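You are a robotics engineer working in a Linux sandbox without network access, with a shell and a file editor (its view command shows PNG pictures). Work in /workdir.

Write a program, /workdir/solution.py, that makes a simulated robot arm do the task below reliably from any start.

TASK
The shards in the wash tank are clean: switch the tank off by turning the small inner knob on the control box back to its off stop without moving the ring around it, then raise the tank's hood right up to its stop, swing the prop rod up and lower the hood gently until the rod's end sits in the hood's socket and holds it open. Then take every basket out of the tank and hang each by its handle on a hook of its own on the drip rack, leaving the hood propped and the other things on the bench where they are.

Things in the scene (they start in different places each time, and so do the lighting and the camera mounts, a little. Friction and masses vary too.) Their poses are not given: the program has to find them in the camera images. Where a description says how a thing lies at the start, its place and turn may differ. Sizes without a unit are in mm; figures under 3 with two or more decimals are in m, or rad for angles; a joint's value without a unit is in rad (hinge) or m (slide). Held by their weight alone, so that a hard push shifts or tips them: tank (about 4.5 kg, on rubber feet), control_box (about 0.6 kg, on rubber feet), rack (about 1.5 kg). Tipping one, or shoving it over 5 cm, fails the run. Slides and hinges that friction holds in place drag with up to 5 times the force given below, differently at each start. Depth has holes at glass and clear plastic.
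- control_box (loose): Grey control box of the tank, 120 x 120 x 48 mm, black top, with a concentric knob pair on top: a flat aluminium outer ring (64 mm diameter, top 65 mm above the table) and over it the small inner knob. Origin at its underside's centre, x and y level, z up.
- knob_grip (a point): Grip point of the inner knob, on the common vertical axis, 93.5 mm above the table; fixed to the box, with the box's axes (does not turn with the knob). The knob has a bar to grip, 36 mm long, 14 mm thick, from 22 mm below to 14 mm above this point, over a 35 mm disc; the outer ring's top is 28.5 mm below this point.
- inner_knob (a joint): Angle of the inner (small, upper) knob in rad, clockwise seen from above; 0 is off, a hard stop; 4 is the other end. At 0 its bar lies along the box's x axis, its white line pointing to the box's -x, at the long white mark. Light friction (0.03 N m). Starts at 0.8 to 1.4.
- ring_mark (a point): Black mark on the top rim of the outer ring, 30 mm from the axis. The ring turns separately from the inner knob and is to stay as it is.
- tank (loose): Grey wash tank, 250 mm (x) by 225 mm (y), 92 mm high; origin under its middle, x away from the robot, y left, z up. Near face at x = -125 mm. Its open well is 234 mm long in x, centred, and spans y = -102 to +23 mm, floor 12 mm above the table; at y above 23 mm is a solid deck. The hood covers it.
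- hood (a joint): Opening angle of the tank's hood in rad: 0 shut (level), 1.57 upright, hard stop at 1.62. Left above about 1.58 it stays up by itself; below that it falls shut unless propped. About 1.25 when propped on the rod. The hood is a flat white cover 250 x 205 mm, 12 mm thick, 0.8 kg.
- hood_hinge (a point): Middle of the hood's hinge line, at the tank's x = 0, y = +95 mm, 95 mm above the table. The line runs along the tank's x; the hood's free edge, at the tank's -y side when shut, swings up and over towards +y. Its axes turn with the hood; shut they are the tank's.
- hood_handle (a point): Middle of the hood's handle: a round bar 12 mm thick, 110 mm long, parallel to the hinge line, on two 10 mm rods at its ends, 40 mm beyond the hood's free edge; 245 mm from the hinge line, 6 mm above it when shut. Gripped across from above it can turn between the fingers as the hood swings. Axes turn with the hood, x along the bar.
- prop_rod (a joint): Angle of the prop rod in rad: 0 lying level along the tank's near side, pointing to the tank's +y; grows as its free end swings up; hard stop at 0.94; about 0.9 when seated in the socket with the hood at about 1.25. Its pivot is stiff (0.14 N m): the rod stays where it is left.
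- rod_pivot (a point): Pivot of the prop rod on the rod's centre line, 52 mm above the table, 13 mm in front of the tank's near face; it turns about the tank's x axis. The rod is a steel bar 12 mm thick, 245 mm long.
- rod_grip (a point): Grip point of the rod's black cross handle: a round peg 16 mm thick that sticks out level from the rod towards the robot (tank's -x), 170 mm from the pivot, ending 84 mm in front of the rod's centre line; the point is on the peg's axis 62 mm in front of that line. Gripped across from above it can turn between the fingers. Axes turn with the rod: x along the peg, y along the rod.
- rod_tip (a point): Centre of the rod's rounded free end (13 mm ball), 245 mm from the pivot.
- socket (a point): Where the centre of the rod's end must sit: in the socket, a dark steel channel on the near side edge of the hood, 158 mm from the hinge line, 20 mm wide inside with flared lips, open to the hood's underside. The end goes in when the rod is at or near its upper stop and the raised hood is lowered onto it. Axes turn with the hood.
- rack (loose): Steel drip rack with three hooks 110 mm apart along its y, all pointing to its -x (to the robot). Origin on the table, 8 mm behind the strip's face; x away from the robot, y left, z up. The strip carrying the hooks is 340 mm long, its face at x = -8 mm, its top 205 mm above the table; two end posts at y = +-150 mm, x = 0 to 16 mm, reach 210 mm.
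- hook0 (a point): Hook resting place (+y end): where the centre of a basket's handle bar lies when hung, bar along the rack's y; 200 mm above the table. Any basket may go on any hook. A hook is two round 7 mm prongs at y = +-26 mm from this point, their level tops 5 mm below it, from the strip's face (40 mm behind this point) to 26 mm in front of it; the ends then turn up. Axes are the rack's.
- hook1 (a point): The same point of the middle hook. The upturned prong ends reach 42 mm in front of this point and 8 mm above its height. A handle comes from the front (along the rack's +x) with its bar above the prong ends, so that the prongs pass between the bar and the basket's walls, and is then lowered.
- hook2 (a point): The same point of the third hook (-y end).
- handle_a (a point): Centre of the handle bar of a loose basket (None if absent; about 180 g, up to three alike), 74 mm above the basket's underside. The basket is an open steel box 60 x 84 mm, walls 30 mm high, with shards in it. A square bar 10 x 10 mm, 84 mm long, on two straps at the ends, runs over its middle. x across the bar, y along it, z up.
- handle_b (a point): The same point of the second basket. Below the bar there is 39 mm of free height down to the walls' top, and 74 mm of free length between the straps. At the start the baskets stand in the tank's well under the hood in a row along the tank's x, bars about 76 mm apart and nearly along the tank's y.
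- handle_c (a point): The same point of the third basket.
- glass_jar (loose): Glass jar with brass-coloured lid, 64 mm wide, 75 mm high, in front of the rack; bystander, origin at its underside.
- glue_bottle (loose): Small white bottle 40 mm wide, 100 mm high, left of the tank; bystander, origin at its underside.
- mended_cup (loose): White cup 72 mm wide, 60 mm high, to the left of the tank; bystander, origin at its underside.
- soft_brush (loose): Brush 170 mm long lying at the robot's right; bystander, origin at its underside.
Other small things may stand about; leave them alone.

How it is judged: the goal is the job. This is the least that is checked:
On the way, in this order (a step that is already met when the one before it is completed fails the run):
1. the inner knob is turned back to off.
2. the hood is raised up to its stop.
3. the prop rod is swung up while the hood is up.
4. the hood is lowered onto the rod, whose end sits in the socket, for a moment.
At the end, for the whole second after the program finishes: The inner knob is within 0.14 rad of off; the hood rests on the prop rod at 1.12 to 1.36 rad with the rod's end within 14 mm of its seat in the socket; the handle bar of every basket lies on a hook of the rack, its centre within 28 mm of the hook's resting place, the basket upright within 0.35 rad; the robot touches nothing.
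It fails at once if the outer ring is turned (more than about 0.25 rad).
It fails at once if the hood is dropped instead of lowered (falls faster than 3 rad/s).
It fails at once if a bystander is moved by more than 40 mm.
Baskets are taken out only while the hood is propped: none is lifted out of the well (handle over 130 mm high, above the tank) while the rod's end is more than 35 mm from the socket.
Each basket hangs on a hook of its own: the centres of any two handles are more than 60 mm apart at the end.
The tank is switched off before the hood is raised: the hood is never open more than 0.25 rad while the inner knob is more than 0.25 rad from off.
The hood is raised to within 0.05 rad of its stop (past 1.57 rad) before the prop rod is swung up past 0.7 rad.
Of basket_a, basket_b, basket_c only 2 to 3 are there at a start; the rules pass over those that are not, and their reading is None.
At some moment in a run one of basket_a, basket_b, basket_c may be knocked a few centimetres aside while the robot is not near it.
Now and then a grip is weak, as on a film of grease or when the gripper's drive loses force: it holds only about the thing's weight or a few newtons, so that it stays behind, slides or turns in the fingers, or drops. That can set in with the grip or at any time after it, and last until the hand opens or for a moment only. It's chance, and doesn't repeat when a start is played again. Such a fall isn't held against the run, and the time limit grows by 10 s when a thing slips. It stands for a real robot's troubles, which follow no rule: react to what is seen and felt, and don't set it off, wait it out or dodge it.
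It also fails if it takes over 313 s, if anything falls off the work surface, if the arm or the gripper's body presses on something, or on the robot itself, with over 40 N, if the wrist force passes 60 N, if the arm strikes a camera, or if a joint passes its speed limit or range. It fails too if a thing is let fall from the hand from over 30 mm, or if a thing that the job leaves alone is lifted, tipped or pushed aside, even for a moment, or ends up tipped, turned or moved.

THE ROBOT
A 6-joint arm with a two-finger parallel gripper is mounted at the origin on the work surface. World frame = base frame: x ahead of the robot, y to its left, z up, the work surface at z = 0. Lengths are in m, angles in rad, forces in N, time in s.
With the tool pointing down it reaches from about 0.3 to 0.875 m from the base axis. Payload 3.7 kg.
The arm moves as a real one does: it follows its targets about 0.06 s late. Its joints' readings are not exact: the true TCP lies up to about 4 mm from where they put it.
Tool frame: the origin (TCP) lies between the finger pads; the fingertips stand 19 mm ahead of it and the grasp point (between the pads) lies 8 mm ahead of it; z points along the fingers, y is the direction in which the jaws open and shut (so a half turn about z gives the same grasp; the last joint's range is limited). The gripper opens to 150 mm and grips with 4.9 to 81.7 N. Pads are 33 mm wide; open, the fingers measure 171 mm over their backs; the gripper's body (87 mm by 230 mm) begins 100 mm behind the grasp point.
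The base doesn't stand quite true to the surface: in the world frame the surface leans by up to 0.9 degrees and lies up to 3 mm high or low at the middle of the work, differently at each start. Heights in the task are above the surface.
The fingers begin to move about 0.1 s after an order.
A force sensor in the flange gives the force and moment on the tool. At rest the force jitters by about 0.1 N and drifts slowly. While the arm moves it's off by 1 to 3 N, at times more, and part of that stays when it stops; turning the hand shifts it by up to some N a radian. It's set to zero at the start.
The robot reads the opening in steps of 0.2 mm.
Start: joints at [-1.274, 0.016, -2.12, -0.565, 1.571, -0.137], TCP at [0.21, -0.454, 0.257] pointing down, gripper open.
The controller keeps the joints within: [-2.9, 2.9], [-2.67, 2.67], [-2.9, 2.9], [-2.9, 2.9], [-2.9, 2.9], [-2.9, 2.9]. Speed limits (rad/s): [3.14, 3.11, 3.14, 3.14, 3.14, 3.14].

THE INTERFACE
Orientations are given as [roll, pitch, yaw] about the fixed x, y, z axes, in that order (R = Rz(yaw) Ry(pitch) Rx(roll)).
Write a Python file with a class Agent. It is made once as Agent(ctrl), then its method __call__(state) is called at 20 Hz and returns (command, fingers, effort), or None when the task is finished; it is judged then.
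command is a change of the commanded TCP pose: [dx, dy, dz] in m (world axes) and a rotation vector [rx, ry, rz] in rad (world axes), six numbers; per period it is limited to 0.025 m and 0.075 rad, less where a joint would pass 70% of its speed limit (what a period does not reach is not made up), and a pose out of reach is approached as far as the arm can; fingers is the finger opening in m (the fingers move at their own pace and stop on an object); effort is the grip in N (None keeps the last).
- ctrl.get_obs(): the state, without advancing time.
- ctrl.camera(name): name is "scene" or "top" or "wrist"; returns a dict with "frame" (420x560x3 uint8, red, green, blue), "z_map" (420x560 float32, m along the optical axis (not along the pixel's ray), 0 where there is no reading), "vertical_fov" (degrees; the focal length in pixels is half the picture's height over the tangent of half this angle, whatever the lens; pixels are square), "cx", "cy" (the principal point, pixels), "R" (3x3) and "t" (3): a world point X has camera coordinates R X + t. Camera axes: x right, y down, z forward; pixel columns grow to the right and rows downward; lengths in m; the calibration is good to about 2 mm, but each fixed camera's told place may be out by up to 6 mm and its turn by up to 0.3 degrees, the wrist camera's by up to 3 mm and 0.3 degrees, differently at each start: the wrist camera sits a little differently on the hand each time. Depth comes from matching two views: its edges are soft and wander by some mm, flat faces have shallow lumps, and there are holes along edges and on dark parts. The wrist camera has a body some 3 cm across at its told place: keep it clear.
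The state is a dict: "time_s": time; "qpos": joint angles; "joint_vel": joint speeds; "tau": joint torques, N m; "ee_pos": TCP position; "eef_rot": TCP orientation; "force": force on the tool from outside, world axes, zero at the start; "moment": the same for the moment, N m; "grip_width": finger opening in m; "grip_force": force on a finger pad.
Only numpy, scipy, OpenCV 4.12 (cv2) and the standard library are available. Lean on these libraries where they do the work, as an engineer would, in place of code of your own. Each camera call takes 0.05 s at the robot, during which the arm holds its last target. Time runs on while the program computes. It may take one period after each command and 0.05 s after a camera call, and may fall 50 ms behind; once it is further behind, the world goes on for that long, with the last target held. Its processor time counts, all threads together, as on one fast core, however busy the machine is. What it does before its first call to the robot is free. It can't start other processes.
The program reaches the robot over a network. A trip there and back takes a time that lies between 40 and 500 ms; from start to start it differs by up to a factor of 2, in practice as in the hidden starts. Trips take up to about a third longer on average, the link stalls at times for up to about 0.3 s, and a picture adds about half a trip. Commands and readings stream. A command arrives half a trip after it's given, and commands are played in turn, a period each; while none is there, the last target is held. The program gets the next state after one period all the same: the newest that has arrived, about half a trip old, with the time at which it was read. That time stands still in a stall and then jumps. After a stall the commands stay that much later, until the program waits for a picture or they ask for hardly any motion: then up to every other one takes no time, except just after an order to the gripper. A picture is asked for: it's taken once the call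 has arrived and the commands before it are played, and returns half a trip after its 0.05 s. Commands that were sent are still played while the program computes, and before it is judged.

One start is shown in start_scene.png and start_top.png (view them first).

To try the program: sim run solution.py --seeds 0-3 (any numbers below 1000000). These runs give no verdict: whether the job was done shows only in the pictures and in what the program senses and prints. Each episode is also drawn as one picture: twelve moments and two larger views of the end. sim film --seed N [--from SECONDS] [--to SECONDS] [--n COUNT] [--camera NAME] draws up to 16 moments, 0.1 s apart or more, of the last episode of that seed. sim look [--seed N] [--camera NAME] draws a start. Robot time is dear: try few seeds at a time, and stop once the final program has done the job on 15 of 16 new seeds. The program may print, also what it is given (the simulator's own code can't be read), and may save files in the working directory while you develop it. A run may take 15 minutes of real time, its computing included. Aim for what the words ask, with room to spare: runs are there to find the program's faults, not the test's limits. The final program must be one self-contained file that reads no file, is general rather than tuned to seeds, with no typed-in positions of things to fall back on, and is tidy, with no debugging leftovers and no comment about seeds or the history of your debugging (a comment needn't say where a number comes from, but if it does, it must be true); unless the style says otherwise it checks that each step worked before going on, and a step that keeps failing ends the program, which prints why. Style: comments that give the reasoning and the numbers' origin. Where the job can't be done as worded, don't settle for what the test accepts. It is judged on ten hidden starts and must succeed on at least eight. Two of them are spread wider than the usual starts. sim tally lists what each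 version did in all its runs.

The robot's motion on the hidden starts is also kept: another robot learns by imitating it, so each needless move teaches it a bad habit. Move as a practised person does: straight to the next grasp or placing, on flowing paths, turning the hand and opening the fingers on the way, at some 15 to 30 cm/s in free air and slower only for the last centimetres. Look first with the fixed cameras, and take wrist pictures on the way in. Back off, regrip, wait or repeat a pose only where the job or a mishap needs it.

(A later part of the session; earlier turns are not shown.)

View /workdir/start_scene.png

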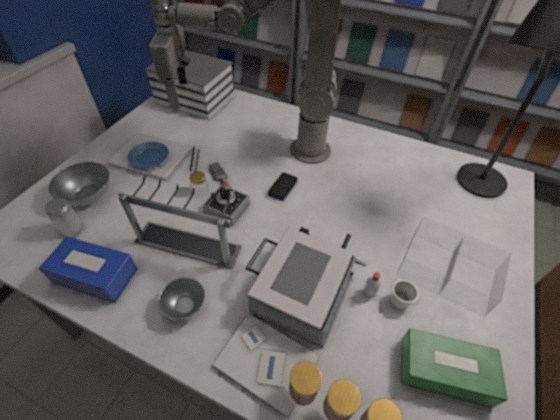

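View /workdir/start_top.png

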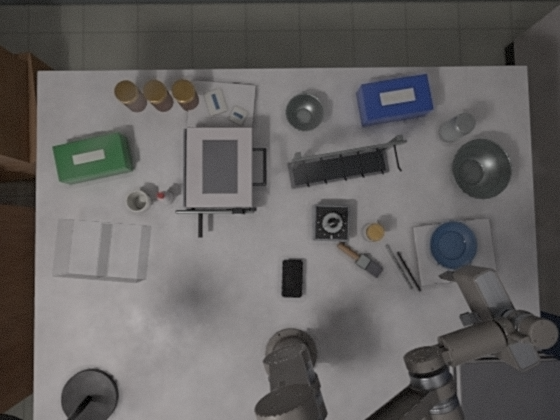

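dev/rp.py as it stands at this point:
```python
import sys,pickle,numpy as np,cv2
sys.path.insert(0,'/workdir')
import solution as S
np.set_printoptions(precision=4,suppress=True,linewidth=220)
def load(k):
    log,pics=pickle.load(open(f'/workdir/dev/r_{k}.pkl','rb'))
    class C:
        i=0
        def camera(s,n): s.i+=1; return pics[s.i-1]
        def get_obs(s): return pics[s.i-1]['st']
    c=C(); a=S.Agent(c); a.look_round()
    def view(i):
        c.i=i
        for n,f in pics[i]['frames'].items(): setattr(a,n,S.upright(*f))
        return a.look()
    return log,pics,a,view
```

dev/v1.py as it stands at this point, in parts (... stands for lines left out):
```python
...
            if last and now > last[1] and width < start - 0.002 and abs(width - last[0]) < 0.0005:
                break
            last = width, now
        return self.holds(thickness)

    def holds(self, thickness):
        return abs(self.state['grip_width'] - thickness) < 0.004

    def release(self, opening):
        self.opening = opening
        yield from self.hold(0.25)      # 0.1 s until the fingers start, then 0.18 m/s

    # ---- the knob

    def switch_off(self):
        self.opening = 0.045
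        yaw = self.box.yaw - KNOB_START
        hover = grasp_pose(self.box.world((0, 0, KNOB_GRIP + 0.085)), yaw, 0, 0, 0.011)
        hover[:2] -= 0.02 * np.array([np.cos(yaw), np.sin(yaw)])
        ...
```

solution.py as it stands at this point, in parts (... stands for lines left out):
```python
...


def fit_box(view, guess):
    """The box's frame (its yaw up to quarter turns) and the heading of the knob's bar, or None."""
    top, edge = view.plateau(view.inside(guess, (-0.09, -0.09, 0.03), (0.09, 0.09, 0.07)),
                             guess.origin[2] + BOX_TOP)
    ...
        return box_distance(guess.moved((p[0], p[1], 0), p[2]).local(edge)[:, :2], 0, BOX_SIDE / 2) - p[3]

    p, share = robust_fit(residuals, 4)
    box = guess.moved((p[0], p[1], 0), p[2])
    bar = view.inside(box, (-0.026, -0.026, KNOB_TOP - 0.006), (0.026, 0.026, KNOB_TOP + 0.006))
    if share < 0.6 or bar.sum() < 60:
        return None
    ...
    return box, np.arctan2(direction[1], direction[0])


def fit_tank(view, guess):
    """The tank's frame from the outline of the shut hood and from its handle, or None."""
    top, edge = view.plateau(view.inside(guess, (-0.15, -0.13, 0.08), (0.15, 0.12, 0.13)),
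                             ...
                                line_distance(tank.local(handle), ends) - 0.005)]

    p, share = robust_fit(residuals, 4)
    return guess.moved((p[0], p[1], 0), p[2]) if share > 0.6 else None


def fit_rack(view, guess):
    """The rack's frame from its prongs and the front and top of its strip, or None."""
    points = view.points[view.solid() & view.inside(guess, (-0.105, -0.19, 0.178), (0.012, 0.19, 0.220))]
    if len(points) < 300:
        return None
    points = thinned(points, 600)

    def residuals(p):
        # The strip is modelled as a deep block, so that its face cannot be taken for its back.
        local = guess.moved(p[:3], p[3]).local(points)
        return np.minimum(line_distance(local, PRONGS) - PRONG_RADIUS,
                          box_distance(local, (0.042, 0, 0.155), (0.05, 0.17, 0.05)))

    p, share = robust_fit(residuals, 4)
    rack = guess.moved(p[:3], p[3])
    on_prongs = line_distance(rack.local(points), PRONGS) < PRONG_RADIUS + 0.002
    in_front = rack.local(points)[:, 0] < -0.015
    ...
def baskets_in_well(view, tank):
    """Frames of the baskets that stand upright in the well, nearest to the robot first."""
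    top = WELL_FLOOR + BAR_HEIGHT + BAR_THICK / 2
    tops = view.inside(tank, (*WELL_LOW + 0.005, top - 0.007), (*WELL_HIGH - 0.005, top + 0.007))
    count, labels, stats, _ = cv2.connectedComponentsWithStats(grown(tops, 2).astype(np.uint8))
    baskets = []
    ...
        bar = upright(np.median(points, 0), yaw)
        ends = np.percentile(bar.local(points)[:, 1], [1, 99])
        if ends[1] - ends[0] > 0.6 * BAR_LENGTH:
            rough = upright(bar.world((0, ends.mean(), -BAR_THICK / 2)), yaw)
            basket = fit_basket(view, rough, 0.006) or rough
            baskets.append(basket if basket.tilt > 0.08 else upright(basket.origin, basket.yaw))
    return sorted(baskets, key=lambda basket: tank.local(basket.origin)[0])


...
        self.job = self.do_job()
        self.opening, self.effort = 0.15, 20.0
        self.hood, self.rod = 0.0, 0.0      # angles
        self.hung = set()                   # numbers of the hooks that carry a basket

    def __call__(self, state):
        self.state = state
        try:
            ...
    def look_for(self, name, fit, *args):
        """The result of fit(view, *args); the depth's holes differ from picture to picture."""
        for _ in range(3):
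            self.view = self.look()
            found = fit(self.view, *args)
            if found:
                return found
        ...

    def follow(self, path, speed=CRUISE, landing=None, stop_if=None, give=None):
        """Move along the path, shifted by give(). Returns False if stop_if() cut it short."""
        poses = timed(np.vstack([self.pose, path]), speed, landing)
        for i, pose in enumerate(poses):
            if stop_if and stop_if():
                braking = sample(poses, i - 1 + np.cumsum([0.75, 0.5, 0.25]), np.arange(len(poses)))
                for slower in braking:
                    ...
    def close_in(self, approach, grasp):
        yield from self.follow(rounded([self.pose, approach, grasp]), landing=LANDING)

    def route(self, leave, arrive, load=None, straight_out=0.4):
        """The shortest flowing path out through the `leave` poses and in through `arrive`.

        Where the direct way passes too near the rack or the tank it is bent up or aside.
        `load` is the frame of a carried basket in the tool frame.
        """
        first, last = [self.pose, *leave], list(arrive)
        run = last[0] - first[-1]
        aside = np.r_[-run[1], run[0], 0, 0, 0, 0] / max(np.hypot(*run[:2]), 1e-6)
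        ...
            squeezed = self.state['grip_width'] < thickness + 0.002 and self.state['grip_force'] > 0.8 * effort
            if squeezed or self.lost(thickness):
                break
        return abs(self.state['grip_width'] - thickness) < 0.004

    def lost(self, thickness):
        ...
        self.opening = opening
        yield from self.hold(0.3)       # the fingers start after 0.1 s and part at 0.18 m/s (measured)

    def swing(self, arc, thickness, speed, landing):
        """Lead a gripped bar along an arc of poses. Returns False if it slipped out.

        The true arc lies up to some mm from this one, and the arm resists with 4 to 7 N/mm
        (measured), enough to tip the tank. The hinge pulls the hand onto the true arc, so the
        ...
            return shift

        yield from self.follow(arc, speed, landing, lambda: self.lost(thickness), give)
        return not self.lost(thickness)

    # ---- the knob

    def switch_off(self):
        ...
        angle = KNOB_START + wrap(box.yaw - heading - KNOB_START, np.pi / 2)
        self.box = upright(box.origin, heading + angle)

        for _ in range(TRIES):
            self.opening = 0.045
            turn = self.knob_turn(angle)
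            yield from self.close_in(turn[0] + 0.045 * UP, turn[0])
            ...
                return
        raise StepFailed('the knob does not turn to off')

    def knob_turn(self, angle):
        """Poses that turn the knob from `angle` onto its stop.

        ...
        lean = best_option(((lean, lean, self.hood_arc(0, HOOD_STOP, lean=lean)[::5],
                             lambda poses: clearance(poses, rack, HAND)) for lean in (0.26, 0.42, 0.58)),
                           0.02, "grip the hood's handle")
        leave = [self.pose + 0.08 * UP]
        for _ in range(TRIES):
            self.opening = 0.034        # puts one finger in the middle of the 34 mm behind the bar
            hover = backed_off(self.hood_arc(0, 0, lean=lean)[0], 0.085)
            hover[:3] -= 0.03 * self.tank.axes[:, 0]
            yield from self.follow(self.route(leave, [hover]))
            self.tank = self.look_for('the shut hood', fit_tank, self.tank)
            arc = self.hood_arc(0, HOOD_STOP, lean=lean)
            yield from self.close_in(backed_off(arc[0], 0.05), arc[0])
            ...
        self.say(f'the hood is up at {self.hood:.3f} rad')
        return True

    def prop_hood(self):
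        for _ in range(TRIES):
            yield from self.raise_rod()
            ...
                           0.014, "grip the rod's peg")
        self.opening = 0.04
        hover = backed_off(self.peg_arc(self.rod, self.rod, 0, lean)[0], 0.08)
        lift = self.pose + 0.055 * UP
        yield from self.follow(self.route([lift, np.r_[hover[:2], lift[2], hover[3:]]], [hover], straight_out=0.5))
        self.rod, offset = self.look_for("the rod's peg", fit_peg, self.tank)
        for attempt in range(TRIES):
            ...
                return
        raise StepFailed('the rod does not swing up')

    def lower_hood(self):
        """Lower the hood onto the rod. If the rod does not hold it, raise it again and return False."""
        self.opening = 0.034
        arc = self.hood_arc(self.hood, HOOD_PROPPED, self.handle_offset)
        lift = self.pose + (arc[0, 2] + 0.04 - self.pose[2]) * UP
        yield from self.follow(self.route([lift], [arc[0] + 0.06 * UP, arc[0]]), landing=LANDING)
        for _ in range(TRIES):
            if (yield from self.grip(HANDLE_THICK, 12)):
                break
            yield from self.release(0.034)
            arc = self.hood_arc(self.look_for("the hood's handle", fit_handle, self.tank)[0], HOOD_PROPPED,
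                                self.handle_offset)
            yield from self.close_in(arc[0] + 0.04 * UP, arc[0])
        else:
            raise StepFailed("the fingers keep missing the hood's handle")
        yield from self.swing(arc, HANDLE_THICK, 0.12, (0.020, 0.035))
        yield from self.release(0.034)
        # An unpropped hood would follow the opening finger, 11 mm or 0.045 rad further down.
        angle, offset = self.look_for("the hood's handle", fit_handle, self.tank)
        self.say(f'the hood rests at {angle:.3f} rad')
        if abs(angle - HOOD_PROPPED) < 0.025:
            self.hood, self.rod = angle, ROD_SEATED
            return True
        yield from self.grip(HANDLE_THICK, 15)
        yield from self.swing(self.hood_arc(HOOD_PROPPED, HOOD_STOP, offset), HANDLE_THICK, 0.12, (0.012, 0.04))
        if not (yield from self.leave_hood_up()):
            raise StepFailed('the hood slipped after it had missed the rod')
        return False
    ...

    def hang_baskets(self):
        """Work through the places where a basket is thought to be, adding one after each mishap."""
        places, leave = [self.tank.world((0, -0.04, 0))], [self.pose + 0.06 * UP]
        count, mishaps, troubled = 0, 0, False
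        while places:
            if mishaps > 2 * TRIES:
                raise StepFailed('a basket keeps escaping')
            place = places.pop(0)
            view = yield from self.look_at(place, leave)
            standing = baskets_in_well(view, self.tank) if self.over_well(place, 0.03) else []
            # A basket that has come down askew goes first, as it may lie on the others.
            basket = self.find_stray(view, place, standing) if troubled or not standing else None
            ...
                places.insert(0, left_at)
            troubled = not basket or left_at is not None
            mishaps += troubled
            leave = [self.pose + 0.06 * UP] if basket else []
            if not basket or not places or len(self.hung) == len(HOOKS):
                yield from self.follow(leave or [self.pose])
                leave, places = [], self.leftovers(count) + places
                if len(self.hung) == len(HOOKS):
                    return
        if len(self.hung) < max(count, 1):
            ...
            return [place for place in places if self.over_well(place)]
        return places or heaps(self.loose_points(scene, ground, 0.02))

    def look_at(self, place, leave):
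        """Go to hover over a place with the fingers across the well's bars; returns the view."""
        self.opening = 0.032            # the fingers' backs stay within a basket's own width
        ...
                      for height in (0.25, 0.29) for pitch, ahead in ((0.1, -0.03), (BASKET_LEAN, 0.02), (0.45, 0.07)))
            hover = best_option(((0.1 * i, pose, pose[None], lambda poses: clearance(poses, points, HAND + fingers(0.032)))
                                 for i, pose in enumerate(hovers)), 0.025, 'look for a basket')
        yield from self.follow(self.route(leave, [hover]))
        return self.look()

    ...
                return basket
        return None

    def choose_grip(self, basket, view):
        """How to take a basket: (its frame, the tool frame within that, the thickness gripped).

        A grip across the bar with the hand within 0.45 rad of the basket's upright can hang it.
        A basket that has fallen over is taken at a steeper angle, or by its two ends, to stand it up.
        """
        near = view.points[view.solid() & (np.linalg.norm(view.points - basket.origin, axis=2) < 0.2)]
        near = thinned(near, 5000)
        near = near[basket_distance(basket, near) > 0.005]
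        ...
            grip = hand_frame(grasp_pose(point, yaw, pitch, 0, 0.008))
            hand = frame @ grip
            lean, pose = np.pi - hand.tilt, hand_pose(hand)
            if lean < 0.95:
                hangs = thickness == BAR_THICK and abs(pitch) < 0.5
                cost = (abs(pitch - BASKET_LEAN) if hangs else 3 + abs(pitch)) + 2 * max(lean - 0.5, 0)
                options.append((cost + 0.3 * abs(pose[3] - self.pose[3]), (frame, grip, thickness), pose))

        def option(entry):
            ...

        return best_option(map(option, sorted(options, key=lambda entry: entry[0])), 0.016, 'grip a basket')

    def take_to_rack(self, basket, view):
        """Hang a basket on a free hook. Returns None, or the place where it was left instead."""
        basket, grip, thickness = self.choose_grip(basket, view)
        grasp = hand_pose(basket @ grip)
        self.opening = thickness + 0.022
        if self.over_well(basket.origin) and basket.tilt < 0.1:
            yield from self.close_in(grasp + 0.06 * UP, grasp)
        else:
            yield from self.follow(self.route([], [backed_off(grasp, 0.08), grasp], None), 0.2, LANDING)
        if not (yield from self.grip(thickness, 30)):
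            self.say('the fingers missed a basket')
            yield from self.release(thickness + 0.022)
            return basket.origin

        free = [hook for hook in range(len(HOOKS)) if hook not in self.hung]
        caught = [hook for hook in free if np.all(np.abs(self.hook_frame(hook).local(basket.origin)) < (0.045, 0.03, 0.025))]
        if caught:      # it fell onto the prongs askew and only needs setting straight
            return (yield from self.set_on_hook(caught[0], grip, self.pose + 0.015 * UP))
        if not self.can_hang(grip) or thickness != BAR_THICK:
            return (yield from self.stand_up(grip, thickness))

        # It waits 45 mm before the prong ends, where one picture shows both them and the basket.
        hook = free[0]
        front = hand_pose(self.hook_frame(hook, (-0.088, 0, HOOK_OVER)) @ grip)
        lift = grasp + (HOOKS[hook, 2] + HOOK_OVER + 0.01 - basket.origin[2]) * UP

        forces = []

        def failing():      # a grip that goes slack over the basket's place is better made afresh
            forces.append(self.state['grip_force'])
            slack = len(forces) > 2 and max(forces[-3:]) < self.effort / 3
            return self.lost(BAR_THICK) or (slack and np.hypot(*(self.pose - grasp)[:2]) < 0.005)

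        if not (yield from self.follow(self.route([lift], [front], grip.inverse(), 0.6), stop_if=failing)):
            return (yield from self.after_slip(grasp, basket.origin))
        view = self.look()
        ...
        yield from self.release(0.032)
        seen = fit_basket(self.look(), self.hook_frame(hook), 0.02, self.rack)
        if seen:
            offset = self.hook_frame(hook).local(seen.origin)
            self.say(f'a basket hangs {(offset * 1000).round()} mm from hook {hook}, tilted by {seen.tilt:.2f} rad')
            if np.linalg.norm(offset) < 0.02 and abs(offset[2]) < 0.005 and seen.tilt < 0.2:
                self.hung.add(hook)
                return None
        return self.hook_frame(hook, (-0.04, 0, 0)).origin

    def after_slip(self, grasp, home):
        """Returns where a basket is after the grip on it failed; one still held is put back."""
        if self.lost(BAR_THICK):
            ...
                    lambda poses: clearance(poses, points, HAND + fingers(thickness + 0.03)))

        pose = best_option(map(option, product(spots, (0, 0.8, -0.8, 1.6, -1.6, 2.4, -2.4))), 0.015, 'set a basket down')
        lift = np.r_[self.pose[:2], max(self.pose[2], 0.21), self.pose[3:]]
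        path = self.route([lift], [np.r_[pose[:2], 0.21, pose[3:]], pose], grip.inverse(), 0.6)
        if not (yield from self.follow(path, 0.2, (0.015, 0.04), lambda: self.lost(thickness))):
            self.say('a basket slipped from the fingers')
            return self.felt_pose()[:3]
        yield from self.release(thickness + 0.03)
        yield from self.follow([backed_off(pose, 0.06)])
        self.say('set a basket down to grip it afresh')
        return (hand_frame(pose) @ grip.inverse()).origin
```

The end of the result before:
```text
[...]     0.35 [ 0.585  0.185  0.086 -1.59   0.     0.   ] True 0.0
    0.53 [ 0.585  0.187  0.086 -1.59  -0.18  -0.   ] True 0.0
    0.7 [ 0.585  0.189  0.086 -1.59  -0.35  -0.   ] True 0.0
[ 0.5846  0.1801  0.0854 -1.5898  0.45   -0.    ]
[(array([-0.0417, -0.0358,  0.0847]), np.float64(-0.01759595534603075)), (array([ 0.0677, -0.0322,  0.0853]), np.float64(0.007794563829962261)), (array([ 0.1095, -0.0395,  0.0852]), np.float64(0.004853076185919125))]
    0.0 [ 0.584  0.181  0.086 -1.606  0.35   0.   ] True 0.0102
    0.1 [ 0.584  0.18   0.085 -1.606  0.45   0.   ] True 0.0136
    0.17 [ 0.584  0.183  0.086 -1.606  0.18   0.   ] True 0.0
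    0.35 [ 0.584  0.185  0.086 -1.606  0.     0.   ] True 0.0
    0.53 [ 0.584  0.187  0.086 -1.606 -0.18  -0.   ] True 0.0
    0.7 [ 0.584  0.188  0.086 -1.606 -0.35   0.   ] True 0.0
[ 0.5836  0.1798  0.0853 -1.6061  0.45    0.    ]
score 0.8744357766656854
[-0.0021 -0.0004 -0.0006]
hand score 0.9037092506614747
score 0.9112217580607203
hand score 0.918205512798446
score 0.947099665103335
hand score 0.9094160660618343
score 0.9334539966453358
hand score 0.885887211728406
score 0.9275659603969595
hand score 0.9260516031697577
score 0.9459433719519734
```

```bash
cd /workdir; python3 - <<'E'
s=open('/workdir/solution.py').read()
def rep(a,b):
    global s
    assert s.count(a)==1,a
    s=s.replace(a,b)
rep("""            rough = upright(bar.world((0, ends.mean(), -BAR_THICK / 2)), yaw)
            basket = fit_basket(view, rough, 0.006) or rough
            baskets.append(basket if basket.tilt > 0.08 else upright(basket.origin, basket.yaw))
    return sorted(baskets, key""","""            baskets.append(fit_basket(view, upright(bar.world((0, ends.mean(), -BAR_THICK / 2)), yaw), 0.006))
    # A tilt below 0.08 rad is the fit's noise.
    baskets = [basket if basket.tilt > 0.08 else upright(basket.origin, basket.yaw) for basket in baskets if basket]
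    return sorted(baskets, key""")
rep("""    tops = view.inside(tank, (*WELL_LOW + 0.005, top - 0.007), (*WELL_HIGH - 0.005, top + 0.007))""","""    margin = (0.015, 0.006)     # keeps out the rim, which is as high as the bars
    tops = view.inside(tank, (*WELL_LOW + margin, top - 0.007), (*WELL_HIGH - margin, top + 0.007))""")
rep("""        near = view.points[view.solid() & (np""","""        view.hide(self.hand, fingers(self.opening), 0.012)
        near = view.points[view.solid() & (np""")
open('/workdir/solution.py','w').write(s)
E
dev/go 7,10,2
```

```text
seed 7: ran (52.73 s, 0.38 s of it while the program computed)
  peaks (forces smoothed over 0.04 s; joint_speed as a share of its limit): {'wrist_N': 19.72, 'joint_speed': 0.58}
  printed:
      6.8 s: the knob is at 0.05 rad
     13.6 s: the hood is up at 1.622 rad
     19.3 s: the rod is at 0.937 rad
     23.9 s: the hood rests at 1.248 rad
     32.1 s: a basket hangs [-0. -0. -0.] mm from hook 0, tilted by 0.01 rad
     40.2 s: a basket hangs [-1. -0. -0.] mm from hook 1, tilted by 0.01 rad
     49.4 s: a basket hangs [-0. -0. -1.] mm from hook 2, tilted by 0.01 rad
     50.0 s: done, 3 baskets hang on the rack
    REC 5b2e 50.0
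seed 10: ran (42.89 s, 0.33 s of it while the program computed)
  peaks (forces smoothed over 0.04 s; joint_speed as a share of its limit): {'wrist_N': 21.5, 'joint_speed': 0.57}
  printed:
      6.5 s: the knob is at 0.01 rad
     13.5 s: the hood is up at 1.624 rad
     19.1 s: the rod is at 0.943 rad
     23.7 s: the hood rests at 1.234 rad
     31.7 s: a basket hangs [-0. -1. -1.] mm from hook 0, tilted by 0.01 rad
     39.8 s: a basket hangs [ 0. -1. -1.] mm from hook 1, tilted by 0.01 rad
     40.4 s: done, 2 baskets hang on the rack
    REC a43c 40.4
seed 2: ran (53.48 s, 0.41 s of it while the program computed)
  peaks (forces smoothed over 0.04 s; joint_speed as a share of its limit): {'wrist_N': 23.47, 'joint_speed': 0.51}
  printed:
      6.7 s: the knob is at -0.00 rad
     12.9 s: the hood is up at 1.622 rad
     18.5 s: the rod is at 0.943 rad
     23.0 s: the hood rests at 1.236 rad
     31.0 s: a basket hangs [ 0. -1. -0.] mm from hook 0, tilted by 0.00 rad
     35.1 s: a basket slipped from the fingers
     41.9 s: a basket hangs [-0. -1. -0.] mm from hook 1, tilted by 0.00 rad
     50.5 s: a basket hangs [ 1. -0. -0.] mm from hook 2, tilted by 0.00 rad
     51.1 s: done, 3 baskets hang on the rack
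    REC 09e5 51.1
seed 2 drawn, picture: /workdir/pics/film_24_2.png
seed 7 drawn, picture: /workdir/pics/film_24_7.png
seed 10 drawn, picture: /workdir/pics/film_24_10.png
3 run
```

```bash
cd /workdir; cat > dev/sum.py <<'E'
import sys; sys.path.insert(0,'/workdir/dev')
from rp import *
import itertools
for k in sys.argv[1:]:
    log,pics,a,view=load(k); o=[]
    for w,g in itertools.groupby(log,lambda l:l[3].split('/')[-3] if 'swing' in l[3] else None):
        g=list(g)
        if w:
            i=log.index(g[0]) if 0 else [id(x) for x in log].index(id(g[0])); F=np.array([l[0]['force'] for l in log[i:i+len(g)+5]])-log[i-6][0]['force']
            o.append(f"{w} {F[np.linalg.norm(F,axis=1).argmax()].round(0)} end{F[-1].round(0)}")
    b=[S.fit_box(view(i),a.box) for i in (3,4)]
    T=[p['frames']['tank'] for p in pics[4:7]]; R=[p['frames']['rack'] for p in pics[4:]]
    print(k,'mount',(1e3*(a.told_mount.origin-a.mount.origin)).round(1),'box moved',(1e3*(b[1][0].origin-b[0][0].origin)).round(1),round(S.wrap(b[1][0].yaw-b[0][0].yaw,np.pi/2),3),'tank corr',(1e3*(T[-1][0]-T[0][0])).round(0),round(T[-1][1]-T[0][1],3),'rack corr',(1e3*(R[-1][0]-R[0][0])).round(0),round(R[-1][1]-R[0][1],3)); print('    ',*o)
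E
python3 dev/sum.py 5b2e a43c 09e5; python3 dev/show.py 09e5 0 52
```

View /workdir/dev/b.png

View /workdir/pics/film_24_2.png

```text
5b2e mount [-0.8 -1.6 -1.8] box moved [ 0.5  0.4 -0. ] 0.082 tank corr [ 3. -4.  1.] -0.001 rack corr [-3. -2.  0.] 0.006
     raise_hood [-10. -10.  10.] end[-5. -2.  7.] raise_rod [  6.   5. -18.] end[  5.   5. -18.] lower_hood [ 4. 10.  4.] end[1. 0. 3.]
a43c mount [-2.1 -2.6  0.2] box moved [ 0.2  0.  -0.2] 0.01 tank corr [-2. -6. -1.] 0.023 rack corr [ 1. -5. -1.] 0.004
     raise_hood [-15. -11.  10.] end[-4. -0.  2.] raise_rod [  6.   4. -21.] end[  8.   4. -19.] lower_hood [ 8. 13. -2.] end[ 1. -1.  3.]
09e5 mount [-3.2 -0.1  0.2] box moved [1.3 0.7 0.3] 0.008 tank corr [ 4. -1.  1.] -0.005 rack corr [-3.  4.  0.] -0.006
     raise_hood [-11. -15.  11.] end[-6. -3.  5.] raise_rod [  9.   8. -21.] end[  9.   8. -21.] lower_hood [-0. 17.  3.] end[ 4.  2. -1.]
```

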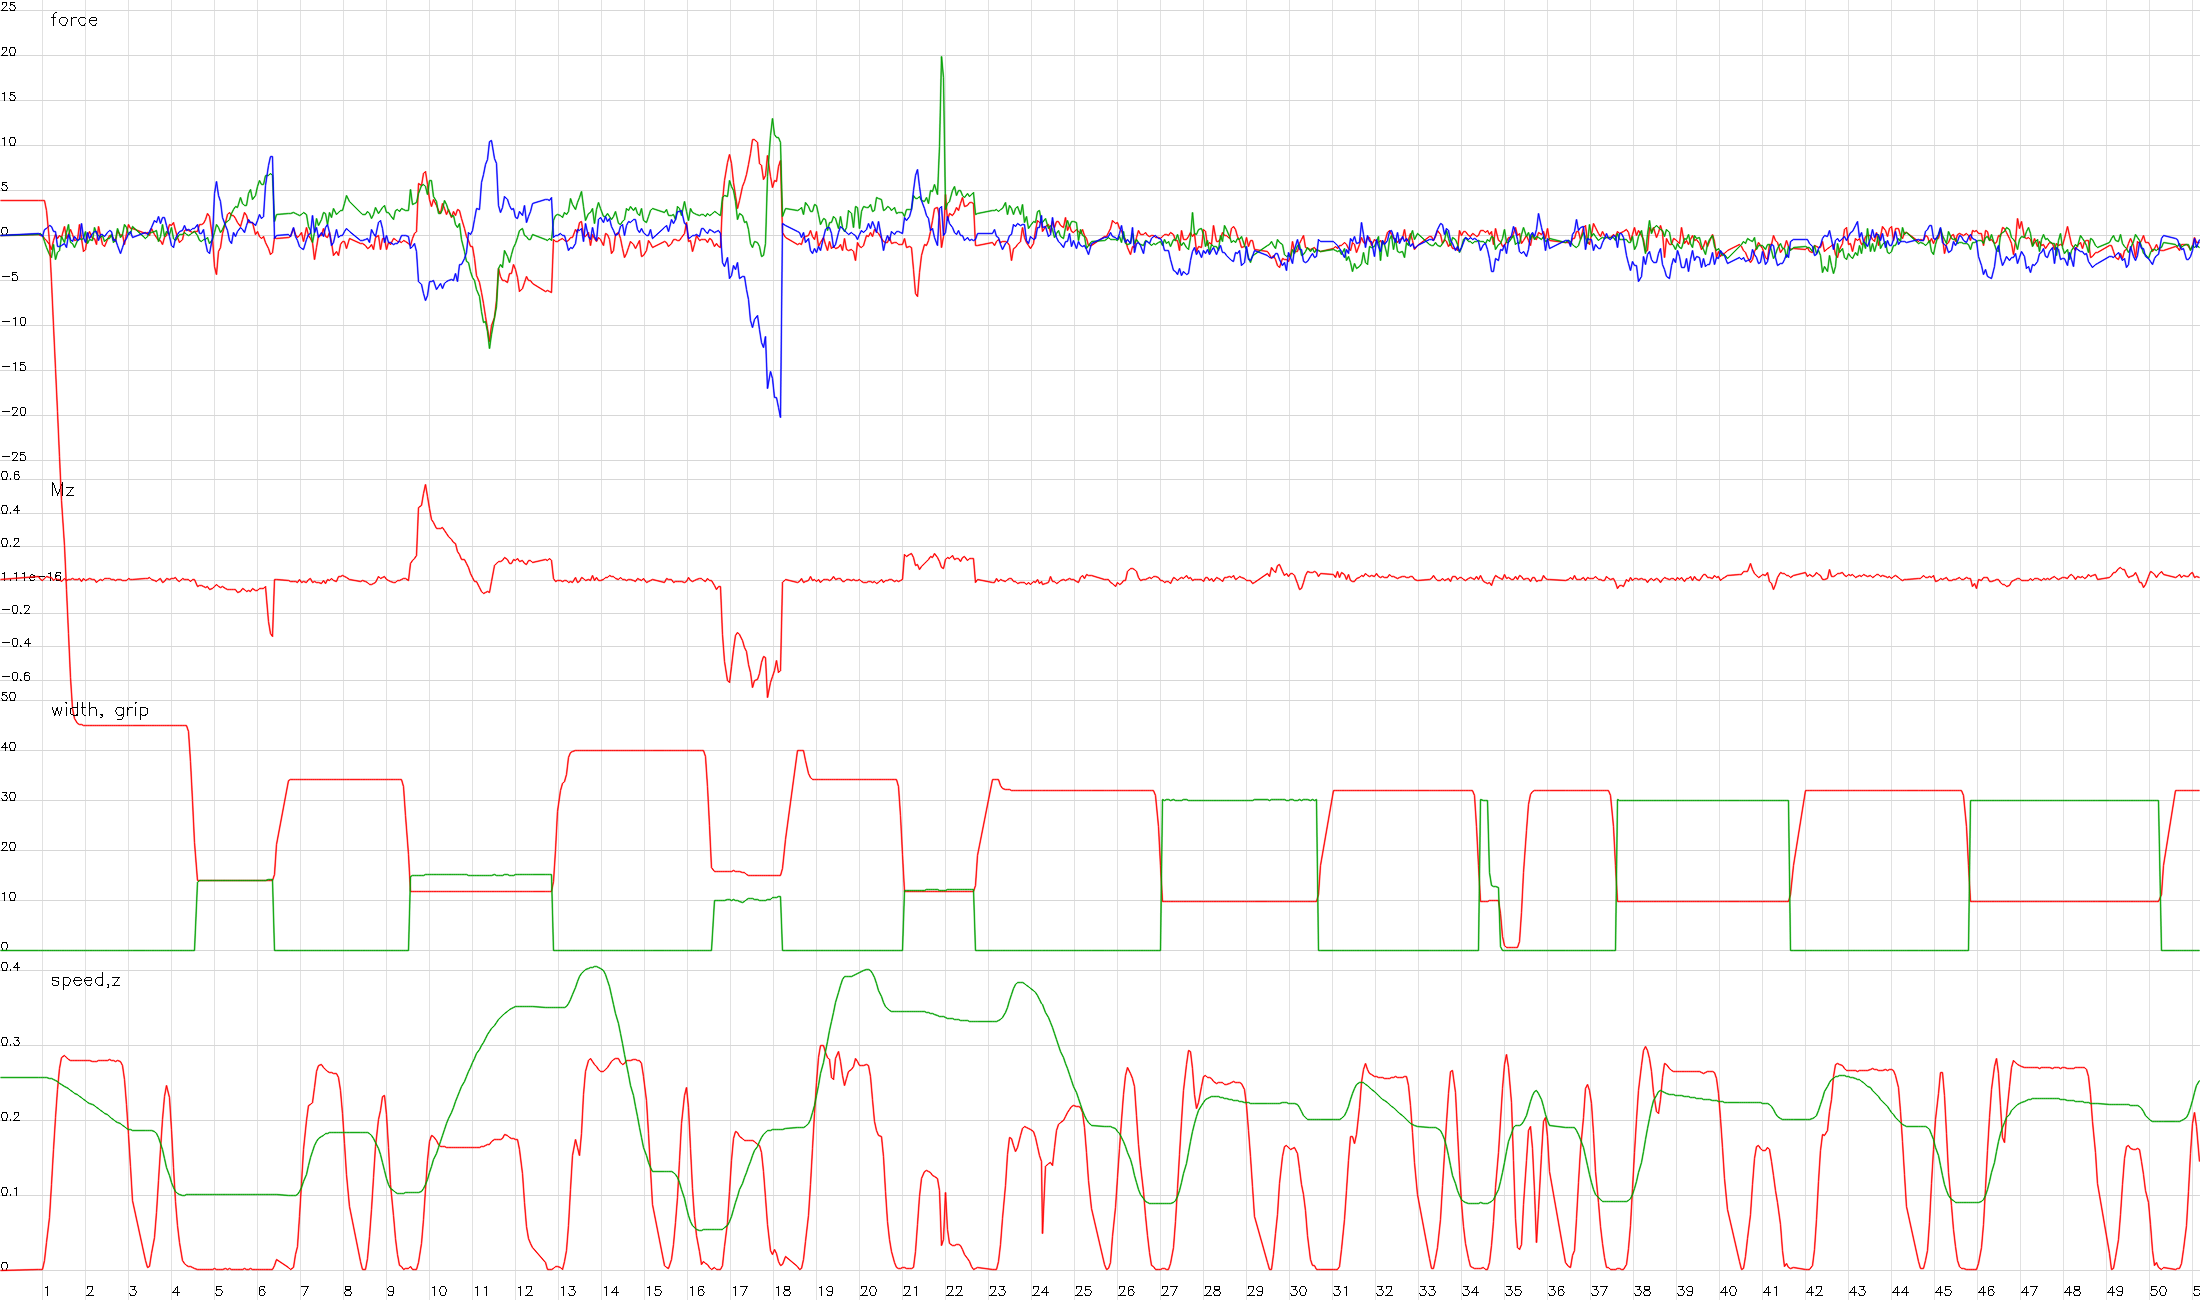

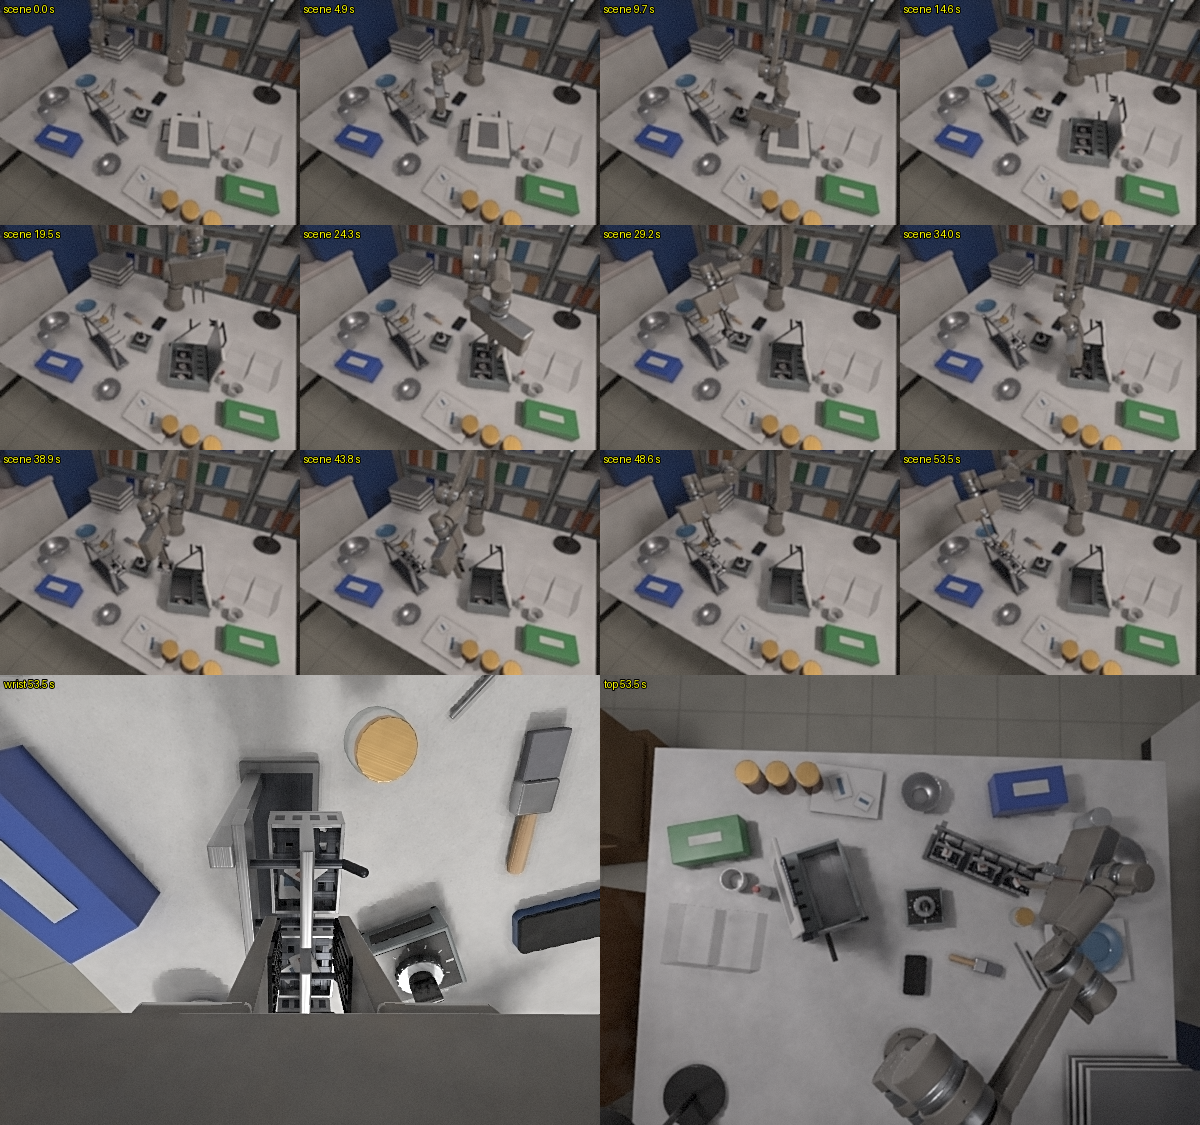

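```bash
cd /workdir; python3 - <<'E'
s=open('/workdir/solution.py').read()
def rep(a,b):
    global s
    assert s.count(a)==1,(s.count(a),a)
    s=s.replace(a,b)
def block(a,b,new):
    global s
    i=s.index(a); j=s.index(b,i); s=s[:i]+new+s[j:]
rep('''    """The box's frame (its yaw up to quarter turns) and the heading of the knob's bar, or None."""''','''    """The box's frame from the outline of its top, or None."""''')
block("    box = guess.moved((p[0], p[1], 0), p[2])\n    bar =","def fit_tank",'''    return guess.moved((p[0], p[1], 0), p[2]) if share > 0.6 else None


def fit_knob(view, guess):
    """The box's frame and the heading of the knob's bar (up to half turns), or None."""
    box = fit_box(view, guess)
    if not box:
        return None
    bar = view.inside(box, (-0.026, -0.026, KNOB_TOP - 0.006), (0.026, 0.026, KNOB_TOP + 0.006))
    if bar.sum() < 60:
        return None
    _, labels = cv2.connectedComponents(filled(bar, 2).astype(np.uint8))
    bar = view.on_plane(labels == np.bincount(labels[bar]).argmax(), box.origin[2] + KNOB_TOP)[:, :2]
    direction = np.linalg.eigh(np.cov(bar.T))[1][:, 1]
    return box, np.arctan2(direction[1], direction[0])


''')
rep("""            self.view = self.look()
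            found = fit(self.view, *args)""","""            found = fit(self.look(), *args)""")
rep("        self.hung = set()                   # numbers of the hooks that carry a basket\n","""        self.hung = set()                   # numbers of the hooks that carry a basket
        self.way_out = []                   # poses that take the fingers clear of what they let go
""")
rep("""        poses = timed(np.vstack([self.pose, path]), speed, landing)
""","""        poses = timed(np.vstack([self.pose, path]), speed, landing)
        self.way_out = []
""")
rep('''    def route(self, leave, arrive, load=None, straight_out=0.4):
        """The shortest flowing path out through the `leave` poses and in through `arrive`.
''','''    def route(self, *arrive, load=None, straight_out=0.4):
        """The shortest flowing path that leaves by the way out and ends in the `arrive` poses.
''')
rep("first, last = [self.pose, *leave], list(arrive)","first, last = [self.pose, *self.way_out], list(arrive)")
block("        return abs(self.state['grip_width'] - thickness) < 0.004","    def swing(",'''        return self.holds(thickness)

    def holds(self, thickness, within=0.004):
        return abs(self.state['grip_width'] - thickness) < within

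    def lost(self, thickness):
        return self.state['grip_width'] < thickness - 0.004

    def release(self, opening, rise=0.06):
        self.opening = opening
        yield from self.hold(0.3)       # the fingers start after 0.1 s and part at 0.18 m/s (measured)
        self.way_out = [self.pose + rise * UP]

''')
rep("""        \"\"\"Lead a gripped bar along an arc of poses. Returns False if it slipped out.
""","""        \"\"\"Lead a gripped bar along an arc of poses, stopping if it slips out.
""")
block("        return not self.lost(thickness)\n\n    # ---- the knob","    def knob_turn",'''
    def swing_on(self, name, fit, point_at, enough, goal, thickness):
        """Look at the bar in the fingers and lead it on to `goal` while it is short of `enough`.

        A bar rolls along a pad as it turns, so the hand's place does not quite give its angle.
        Returns what `fit` last saw, or None if the bar is not in the fingers.
        """
        for _ in range(TRIES):
            found = fit(self.look(), self.tank)
            if self.lost(thickness):
                return None
            if found and found[0] > enough:
                return found
            if found:
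                step = self.tank.axes @ (point_at(min(goal, found[0] + 0.1)) - point_at(found[0]))
                yield from self.follow([self.pose + np.r_[step, 0, 0, 0]], 0.06)
        raise StepFailed(f'{name} is not seen to go all the way up')

    # ---- the knob

    def switch_off(self):
        self.opening = 0.045            # more than the bar's diagonal
        yaw = self.box.yaw - KNOB_START
        # Hovering a little behind the knob keeps the fingers from hiding the box.
        hover = grasp_pose(upright(self.box.origin, yaw).world((-0.02, 0, KNOB_GRIP + 0.085)), yaw, 0, 0, 0.011)
        yield from self.follow(self.route(hover))
        box, heading = self.look_for('the knob', fit_knob, self.box)

        # What the top camera was out by at the box, it is out by for the tank and the rack too.
        shift = (box.origin - self.box.origin) * [1, 1, 0]
        self.tank, self.rack = self.tank.moved(shift), self.rack.moved(shift)
        self.fixed['top'].origin += shift
        # Of the square's four directions only one gives the knob an angle it can start at.
        heading = yaw + wrap(heading - yaw, np.pi)
        angle = KNOB_START + wrap(box.yaw - heading - KNOB_START, np.pi / 2)
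        self.box = upright(box.origin, heading + angle)

        for _ in range(TRIES):
            turn = self.knob_turn(angle)
            yield from self.close_in(turn[0] + 0.045 * UP, turn[0])
            # 14 N across the 33 mm pads turns with up to 0.45 N m, three times the worst drag.
            if (yield from self.grip(KNOB_THICK, 14)) and (yield from self.turn_knob(turn)):
                yield from self.release(0.034, 0.08)
                return
            self.say('the knob did not follow the fingers')
            yield from self.release(0.045)
            self.box, heading = self.look_for('the knob', fit_knob, self.box)
            angle = wrap(self.box.yaw - heading - 1, np.pi) + 1
        raise StepFailed('the knob does not turn to off')

    def turn_knob(self, turn):
        """Turn the gripped knob; returns whether it is then off."""
        # The knob's drag can turn the light box, so the hand sinks a little to press it down.
        sink = np.linspace(0.001, 0.002, len(turn) - 1)[:, None] * UP
        yield from self.follow(turn[1:] - sink, 0.2, (0.015, 0.07))
        for _ in range(TRIES):
            self.box = self.look_for('the control box', fit_box, self.box)
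            # Fingers that are within 1 mm of the bar's thickness lie along it to 0.03 rad.
            if not self.holds(KNOB_THICK, 0.001):
                return False
            angle = wrap(self.box.yaw - self.pose[3], np.pi)
            if angle < 0.025:
                self.say(f'the knob is at {angle:.2f} rad')
                return True
            turns = np.linspace(0, angle + 0.02, 6)
            arm = self.pose[:3] - self.box.origin
            yield from self.follow([np.r_[upright(self.box.origin, t).world(arm), self.pose[3] + t, self.pose[4:]]
                                    for t in turns], 0.1)
        return False

''')
block("        leave = [self.pose + 0.08 * UP]\n","    def prop_hood",'''        for _ in range(TRIES):
            self.opening = 0.034        # puts one finger in the middle of the 34 mm behind the bar
            hover = backed_off(self.hood_arc(0, 0, lean=lean)[0], 0.085)
            hover[:3] -= 0.03 * self.tank.axes[:, 0]
            yield from self.follow(self.route(hover))
            self.tank = self.look_for('the shut hood', fit_tank, self.tank)
            arc = self.hood_arc(0, HOOD_STOP, lean=lean)
            yield from self.close_in(backed_off(arc[0], 0.05), arc[0])
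            if not (yield from self.grip(HANDLE_THICK, 15)):
                yield from self.release(0.034)
            elif (yield from self.lift_hood(arc)):
                return
            self.say('the hood slipped from the fingers')
        raise StepFailed('the hood keeps slipping from the fingers')

    def lift_hood(self, arc):
        """Lead the gripped hood to its stop and let go; returns False if it fell on the way."""
        yield from self.swing(arc, HANDLE_THICK, 0.17, (0.012, 0.04))
        found = yield from self.swing_on('the hood', fit_handle, hood_point, HOOD_STOP - 0.015, HOOD_STOP, HANDLE_THICK)
        if not found:       # lost right at the top, it stays up by itself
            self.opening = 0.034
            yield from self.hold(0.5)
            found = fit_handle(self.look(), self.tank)
            if not found or found[0] < 1.59:
                return False
        yield from self.release(0.034, 0.055)
        self.hood, self.handle_offset = found
        self.say(f'the hood is up at {self.hood:.3f} rad')
        return True

''')
block("        lift = self.pose + 0.055 * UP\n","    def lower_hood",'''        # Out over the hood's near edge, and only then down.
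        self.way_out.append(np.r_[hover[:2], self.way_out[0][2], hover[3:]])
        yield from self.follow(self.route(hover, straight_out=0.5))
        for attempt in range(TRIES):
            self.rod, offset = self.look_for("the rod's peg", fit_peg, self.tank)
            # Rolling along a pad (radius times angle, 7 mm) the peg ends up to 0.045 rad ahead of
            # the hand. Aiming that much short keeps it from being forced on its stop.
            arc = self.peg_arc(self.rod, max(ROD_STOP - 0.05, self.rod + 0.01), offset, lean)
            yield from self.close_in(backed_off(arc[0], 0.045), arc[0])
            found = None
            if (yield from self.grip(PEG_THICK, 12 + 3 * attempt)):
                yield from self.swing(arc, PEG_THICK, 0.17, (0.010, 0.05))
                found = yield from self.swing_on('the rod', fit_peg, rod_point, ROD_SEATED, ROD_STOP - 0.01, PEG_THICK)
            yield from self.release(0.04)
            if found:
                self.rod = found[0]
                self.say(f'the rod is up at {self.rod:.3f} rad')
                return
            self.say('the rod slipped from the fingers')
        raise StepFailed('the rod keeps slipping from the fingers')

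''')
block("        lift = self.pose + (arc[0, 2] + 0.04","        for _ in range(TRIES):\n            if (yield from self.grip(HANDLE_THICK, 12))",'''        self.way_out = [self.pose + (arc[0, 2] + 0.04 - self.pose[2]) * UP]
        yield from self.follow(self.route(arc[0] + 0.06 * UP, arc[0]), landing=LANDING)
''')
rep("""            arc = self.hood_arc(self.look_for("the hood's handle", fit_handle, self.tank)[0], HOOD_PROPPED,
                                self.handle_offset)
""","""            angle, offset = self.look_for("the hood's handle", fit_handle, self.tank)
            arc = self.hood_arc(angle, HOOD_PROPPED, offset)
""")
rep("        yield from self.swing(arc, HANDLE_THICK, 0.12, (0.020, 0.035))","        # The socket's lips meet the rod's end some 25 mm of handle travel before it is seated.\n        yield from self.swing(arc, HANDLE_THICK, 0.12, (0.032, 0.04))")
rep("""        if abs(angle - HOOD_PROPPED) < 0.025:""","""        if -0.03 < angle - HOOD_PROPPED < 0.02:""")
rep("""        yield from self.swing(self.hood_arc(HOOD_PROPPED, HOOD_STOP, offset), HANDLE_THICK, 0.12, (0.012, 0.04))
        if not (yield from self.leave_hood_up()):""","""        if not (yield from self.lift_hood(self.hood_arc(HOOD_PROPPED, HOOD_STOP, offset))):""")
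rep("""        places, leave = [self.tank.world((0, -0.04, 0))], [self.pose + 0.06 * UP]
""","""        places = [self.tank.world((*(WELL_LOW + WELL_HIGH) / 2, 0))]
""")
rep("self.look_at(place, leave)\n","self.look_at(place)\n")
rep("def look_at(self, place, leave):","def look_at(self, place):")
rep("""            leave = [self.pose + 0.06 * UP] if basket else []
""","")
rep("""                yield from self.follow(leave or [self.pose])
                leave, places = [], self.leftovers(count) + places
""","""                if self.way_out:
                    yield from self.follow(self.way_out)
                places = self.leftovers(count) + places
""")
rep("        yield from self.follow(self.route(leave, [hover]))\n        return self.look()","        yield from self.follow(self.route(hover))\n        return self.look()")
block("    def take_to_rack(","        # It waits 45 mm before",'''    def take_to_rack(self, basket, view):
        """Hang a basket on a free hook. Returns None, or the place where it was left instead."""
        free = [hook for hook in range(len(HOOKS)) if hook not in self.hung]
        caught = [hook for hook in free if np.all(np.abs(self.hook_frame(hook).local(basket.origin)) < (0.045, 0.03, 0.025))]
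        if caught and self.counts_as_hung(basket, caught[0]):
            return None

        basket, grip, thickness = self.choose_grip(basket, view, bool(caught))
        grasp = hand_pose(basket @ grip)
        self.opening = thickness + 0.022
        if self.over_well(basket.origin) and basket.tilt < 0.1:
            yield from self.close_in(grasp + 0.06 * UP, grasp)
        else:
            yield from self.follow(self.route(backed_off(grasp, 0.08), grasp), landing=LANDING)
        if not (yield from self.grip(thickness, 30)):
            self.say('the fingers missed a basket')
            yield from self.release(thickness + 0.022)
            return basket.origin
        if caught:      # it fell onto the prongs askew and only needs setting straight
            return (yield from self.set_on_hook(caught[0], grip, self.pose + 0.015 * UP))
        if thickness != BAR_THICK or not self.can_hang(grip):
            return (yield from self.stand_up(grip, thickness))

''')
rep("        lift = grasp + (HOOKS[hook, 2] + HOOK_OVER + 0.01 - basket.origin[2]) * UP\n","        self.way_out = [grasp + max(HOOKS[hook, 2] + HOOK_OVER + 0.01 - basket.origin[2], 0.04) * UP]\n")
rep("self.follow(self.route([lift], [front], grip.inverse(), 0.6), stop_if=failing)","self.follow(self.route(front, load=grip.inverse(), straight_out=0.6), stop_if=failing)")
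rep("max(forces[-3:]) < self.effort / 3","max(forces[-3:]) < self.effort / 2")
rep("def choose_grip(self, basket, view):","def choose_grip(self, basket, view, on_hook):")
rep("""            if lean < 0.95:
                hangs = thickness == BAR_THICK and abs(pitch) < 0.5
""","""            hangs = thickness == BAR_THICK and abs(pitch) < 0.5
            if lean < 0.95 and (hangs or not on_hook):
""")
block("        if seen:\n            offset = self.hook_frame","    def after_slip",'''        return None if seen and self.counts_as_hung(seen, hook) else self.hook_frame(hook, (-0.04, 0, 0)).origin

    def counts_as_hung(self, basket, hook):
        """Mark the hook as taken if the bar lies level on the level part of both prongs."""
        offset = self.hook_frame(hook).local(basket.origin)
        if np.linalg.norm(offset) < 0.022 and abs(offset[2]) < 0.005 and basket.tilt < 0.2:
            self.hung.add(hook)
            self.say(f'a basket hangs on hook {hook}, {np.linalg.norm(offset) * 1000:.0f} mm from its resting place')
        return hook in self.hung

''')
rep("""        lift = np.r_[self.pose[:2], max(self.pose[2], 0.21), self.pose[3:]]
        path = self.route([lift], [np.r_[pose[:2], 0.21, pose[3:]], pose], grip.inverse(), 0.6)
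""","""        self.way_out = [np.r_[self.pose[:2], max(self.pose[2], 0.21), self.pose[3:]]]
        path = self.route(np.r_[pose[:2], 0.21, pose[3:]], pose, load=grip.inverse(), straight_out=0.6)
""")
rep("""        yield from self.follow([backed_off(pose, 0.06)])
""","""        self.way_out = [backed_off(pose, 0.12)]
""")
open('/workdir/solution.py','w').write(s)
E
sed -i 's/b=\[S.fit_box/b=[(lambda *x:[S.fit_box(*x)])/' dev/sum.py
cat > dev/tamper.py <<'E'

_B=Agent
class Agent(_B):
    """Injects slips: opens the fingers a little for a moment during chosen moves."""
    def tamper(s,st,r):
        if not hasattr(s,'rng'):
            s.rng=np.random.default_rng(int(abs(s.rc.pics[0]['t'][0])*1e6)+SALT); s.n=0; s.done={}; s.left=0; s.last=None
        w=s.where()
        if w!=s.last: s.n=0; s.last=w; s.at=None
        s.n+=1
        key=None
        if w=='raise_hood/lift_hood/swing/follow' and HINGES: key,rng,wd,mx='hood',(8,24),.017,1
        if w=='prop_hood/raise_rod/swing/follow' and HINGES: key,rng,wd,mx='rod',(3,10),.034,1
        if w=='hang_baskets/take_to_rack/follow' and s.opening==0: key,rng,wd,mx=('b',len(s.hung)),RANGE,.015,1
        if key and s.done.get(key,0)<mx:
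            if s.at is None: s.at=s.rng.integers(*rng)
            if s.n==s.at: s.done[key]=s.done.get(key,0)+1; s.left=8; s.wd=wd; print('   INJECT',key,s.n,round(st['time_s'],1),s.pose[:3])
        if s.left: s.left-=1; return r[0],s.wd,r[2]
        return r
E
(cat dev/tamper.py; echo 'SALT=0; HINGES=True; RANGE=(12,45)') > dev/t1.py; dev/go 0,3,7 dev/t1.py
```

```text
seed 0: ran (46.63 s, 1.52 s of it while the program computed)
  peaks (forces smoothed over 0.04 s; joint_speed as a share of its limit): {'wrist_N': 31.4, 'joint_speed': 0.57}
  printed:
      6.9 s: the knob is at 0.01 rad
       INJECT hood 18 11.1 [0.5958 0.1829 0.2267]
     13.7 s: the hood is up at 1.620 rad
       INJECT rod 3 17.7 [0.3833 0.3422 0.0612]
     19.3 s: the rod slipped from the fingers
     23.0 s: the rod is up at 0.910 rad
     28.0 s: the hood rests at 1.238 rad
       INJECT ('b', 0) 28 33.7 [0.4597 0.0319 0.2293]
     34.7 s: a basket slipped from the fingers
     35.7 s: found a basket at [ 0.354 -0.178  0.029], tilted by 1.57 rad
     42.0 s: set a basket down to grip it afresh
     44.0 s: found a basket at [ 0.404 -0.126  0.133], tilted by 2.66 rad
    Stopped: the hand has no room to grip a basket.
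    REC 7915 43.7
seed 3: ran (39.47 s, 1.02 s of it while the program computed)
  peaks (forces smoothed over 0.04 s; joint_speed as a share of its limit): {'wrist_N': 28.85, 'joint_speed': 0.59}
  printed:
      8.0 s: the knob is at -0.01 rad
       INJECT hood 18 12.4 [0.6004 0.1108 0.2287]
     15.0 s: the hood is up at 1.618 rad
       INJECT rod 5 19.1 [0.3762 0.2494 0.0837]
     20.8 s: the rod slipped from the fingers
     24.3 s: the rod is up at 0.910 rad
     29.1 s: the hood rests at 1.240 rad
       INJECT ('b', 0) 30 34.8 [ 0.5131 -0.0713  0.2264]
     35.7 s: a basket slipped from the fingers
     36.7 s: found a basket at [ 0.606 -0.106  0.061], tilted by 1.09 rad
    Stopped: the hand has no room to grip a basket.
    REC aa9b 36.4
seed 7: ran (41.99 s, 1.07 s of it while the program computed)
  peaks (forces smoothed over 0.04 s; joint_speed as a share of its limit): {'wrist_N': 26.59, 'joint_speed': 0.58}
  printed:
      7.3 s: the knob is at -0.01 rad
       INJECT hood 19 11.7 [0.6107 0.1484 0.2339]
     14.3 s: the hood is up at 1.622 rad
       INJECT rod 5 18.3 [0.3957 0.2984 0.0795]
     19.9 s: the rod slipped from the fingers
     24.0 s: the rod is up at 0.925 rad
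     28.7 s: the hood rests at 1.242 rad
       INJECT ('b', 0) 28 34.1 [0.5085 0.0084 0.2286]
     35.0 s: a basket slipped from the fingers
     39.4 s: found a basket at [ 0.262 -0.638 -0.054], tilted by 3.14 rad
    Stopped: the hand has no room to grip a basket.
    REC 5b2e 39.1
seed 0 drawn, picture: /workdir/pics/film_27_0.png
seed 3 drawn, picture: /workdir/pics/film_27_3.png
seed 7 drawn, picture: /workdir/pics/film_27_7.png
3 run
```

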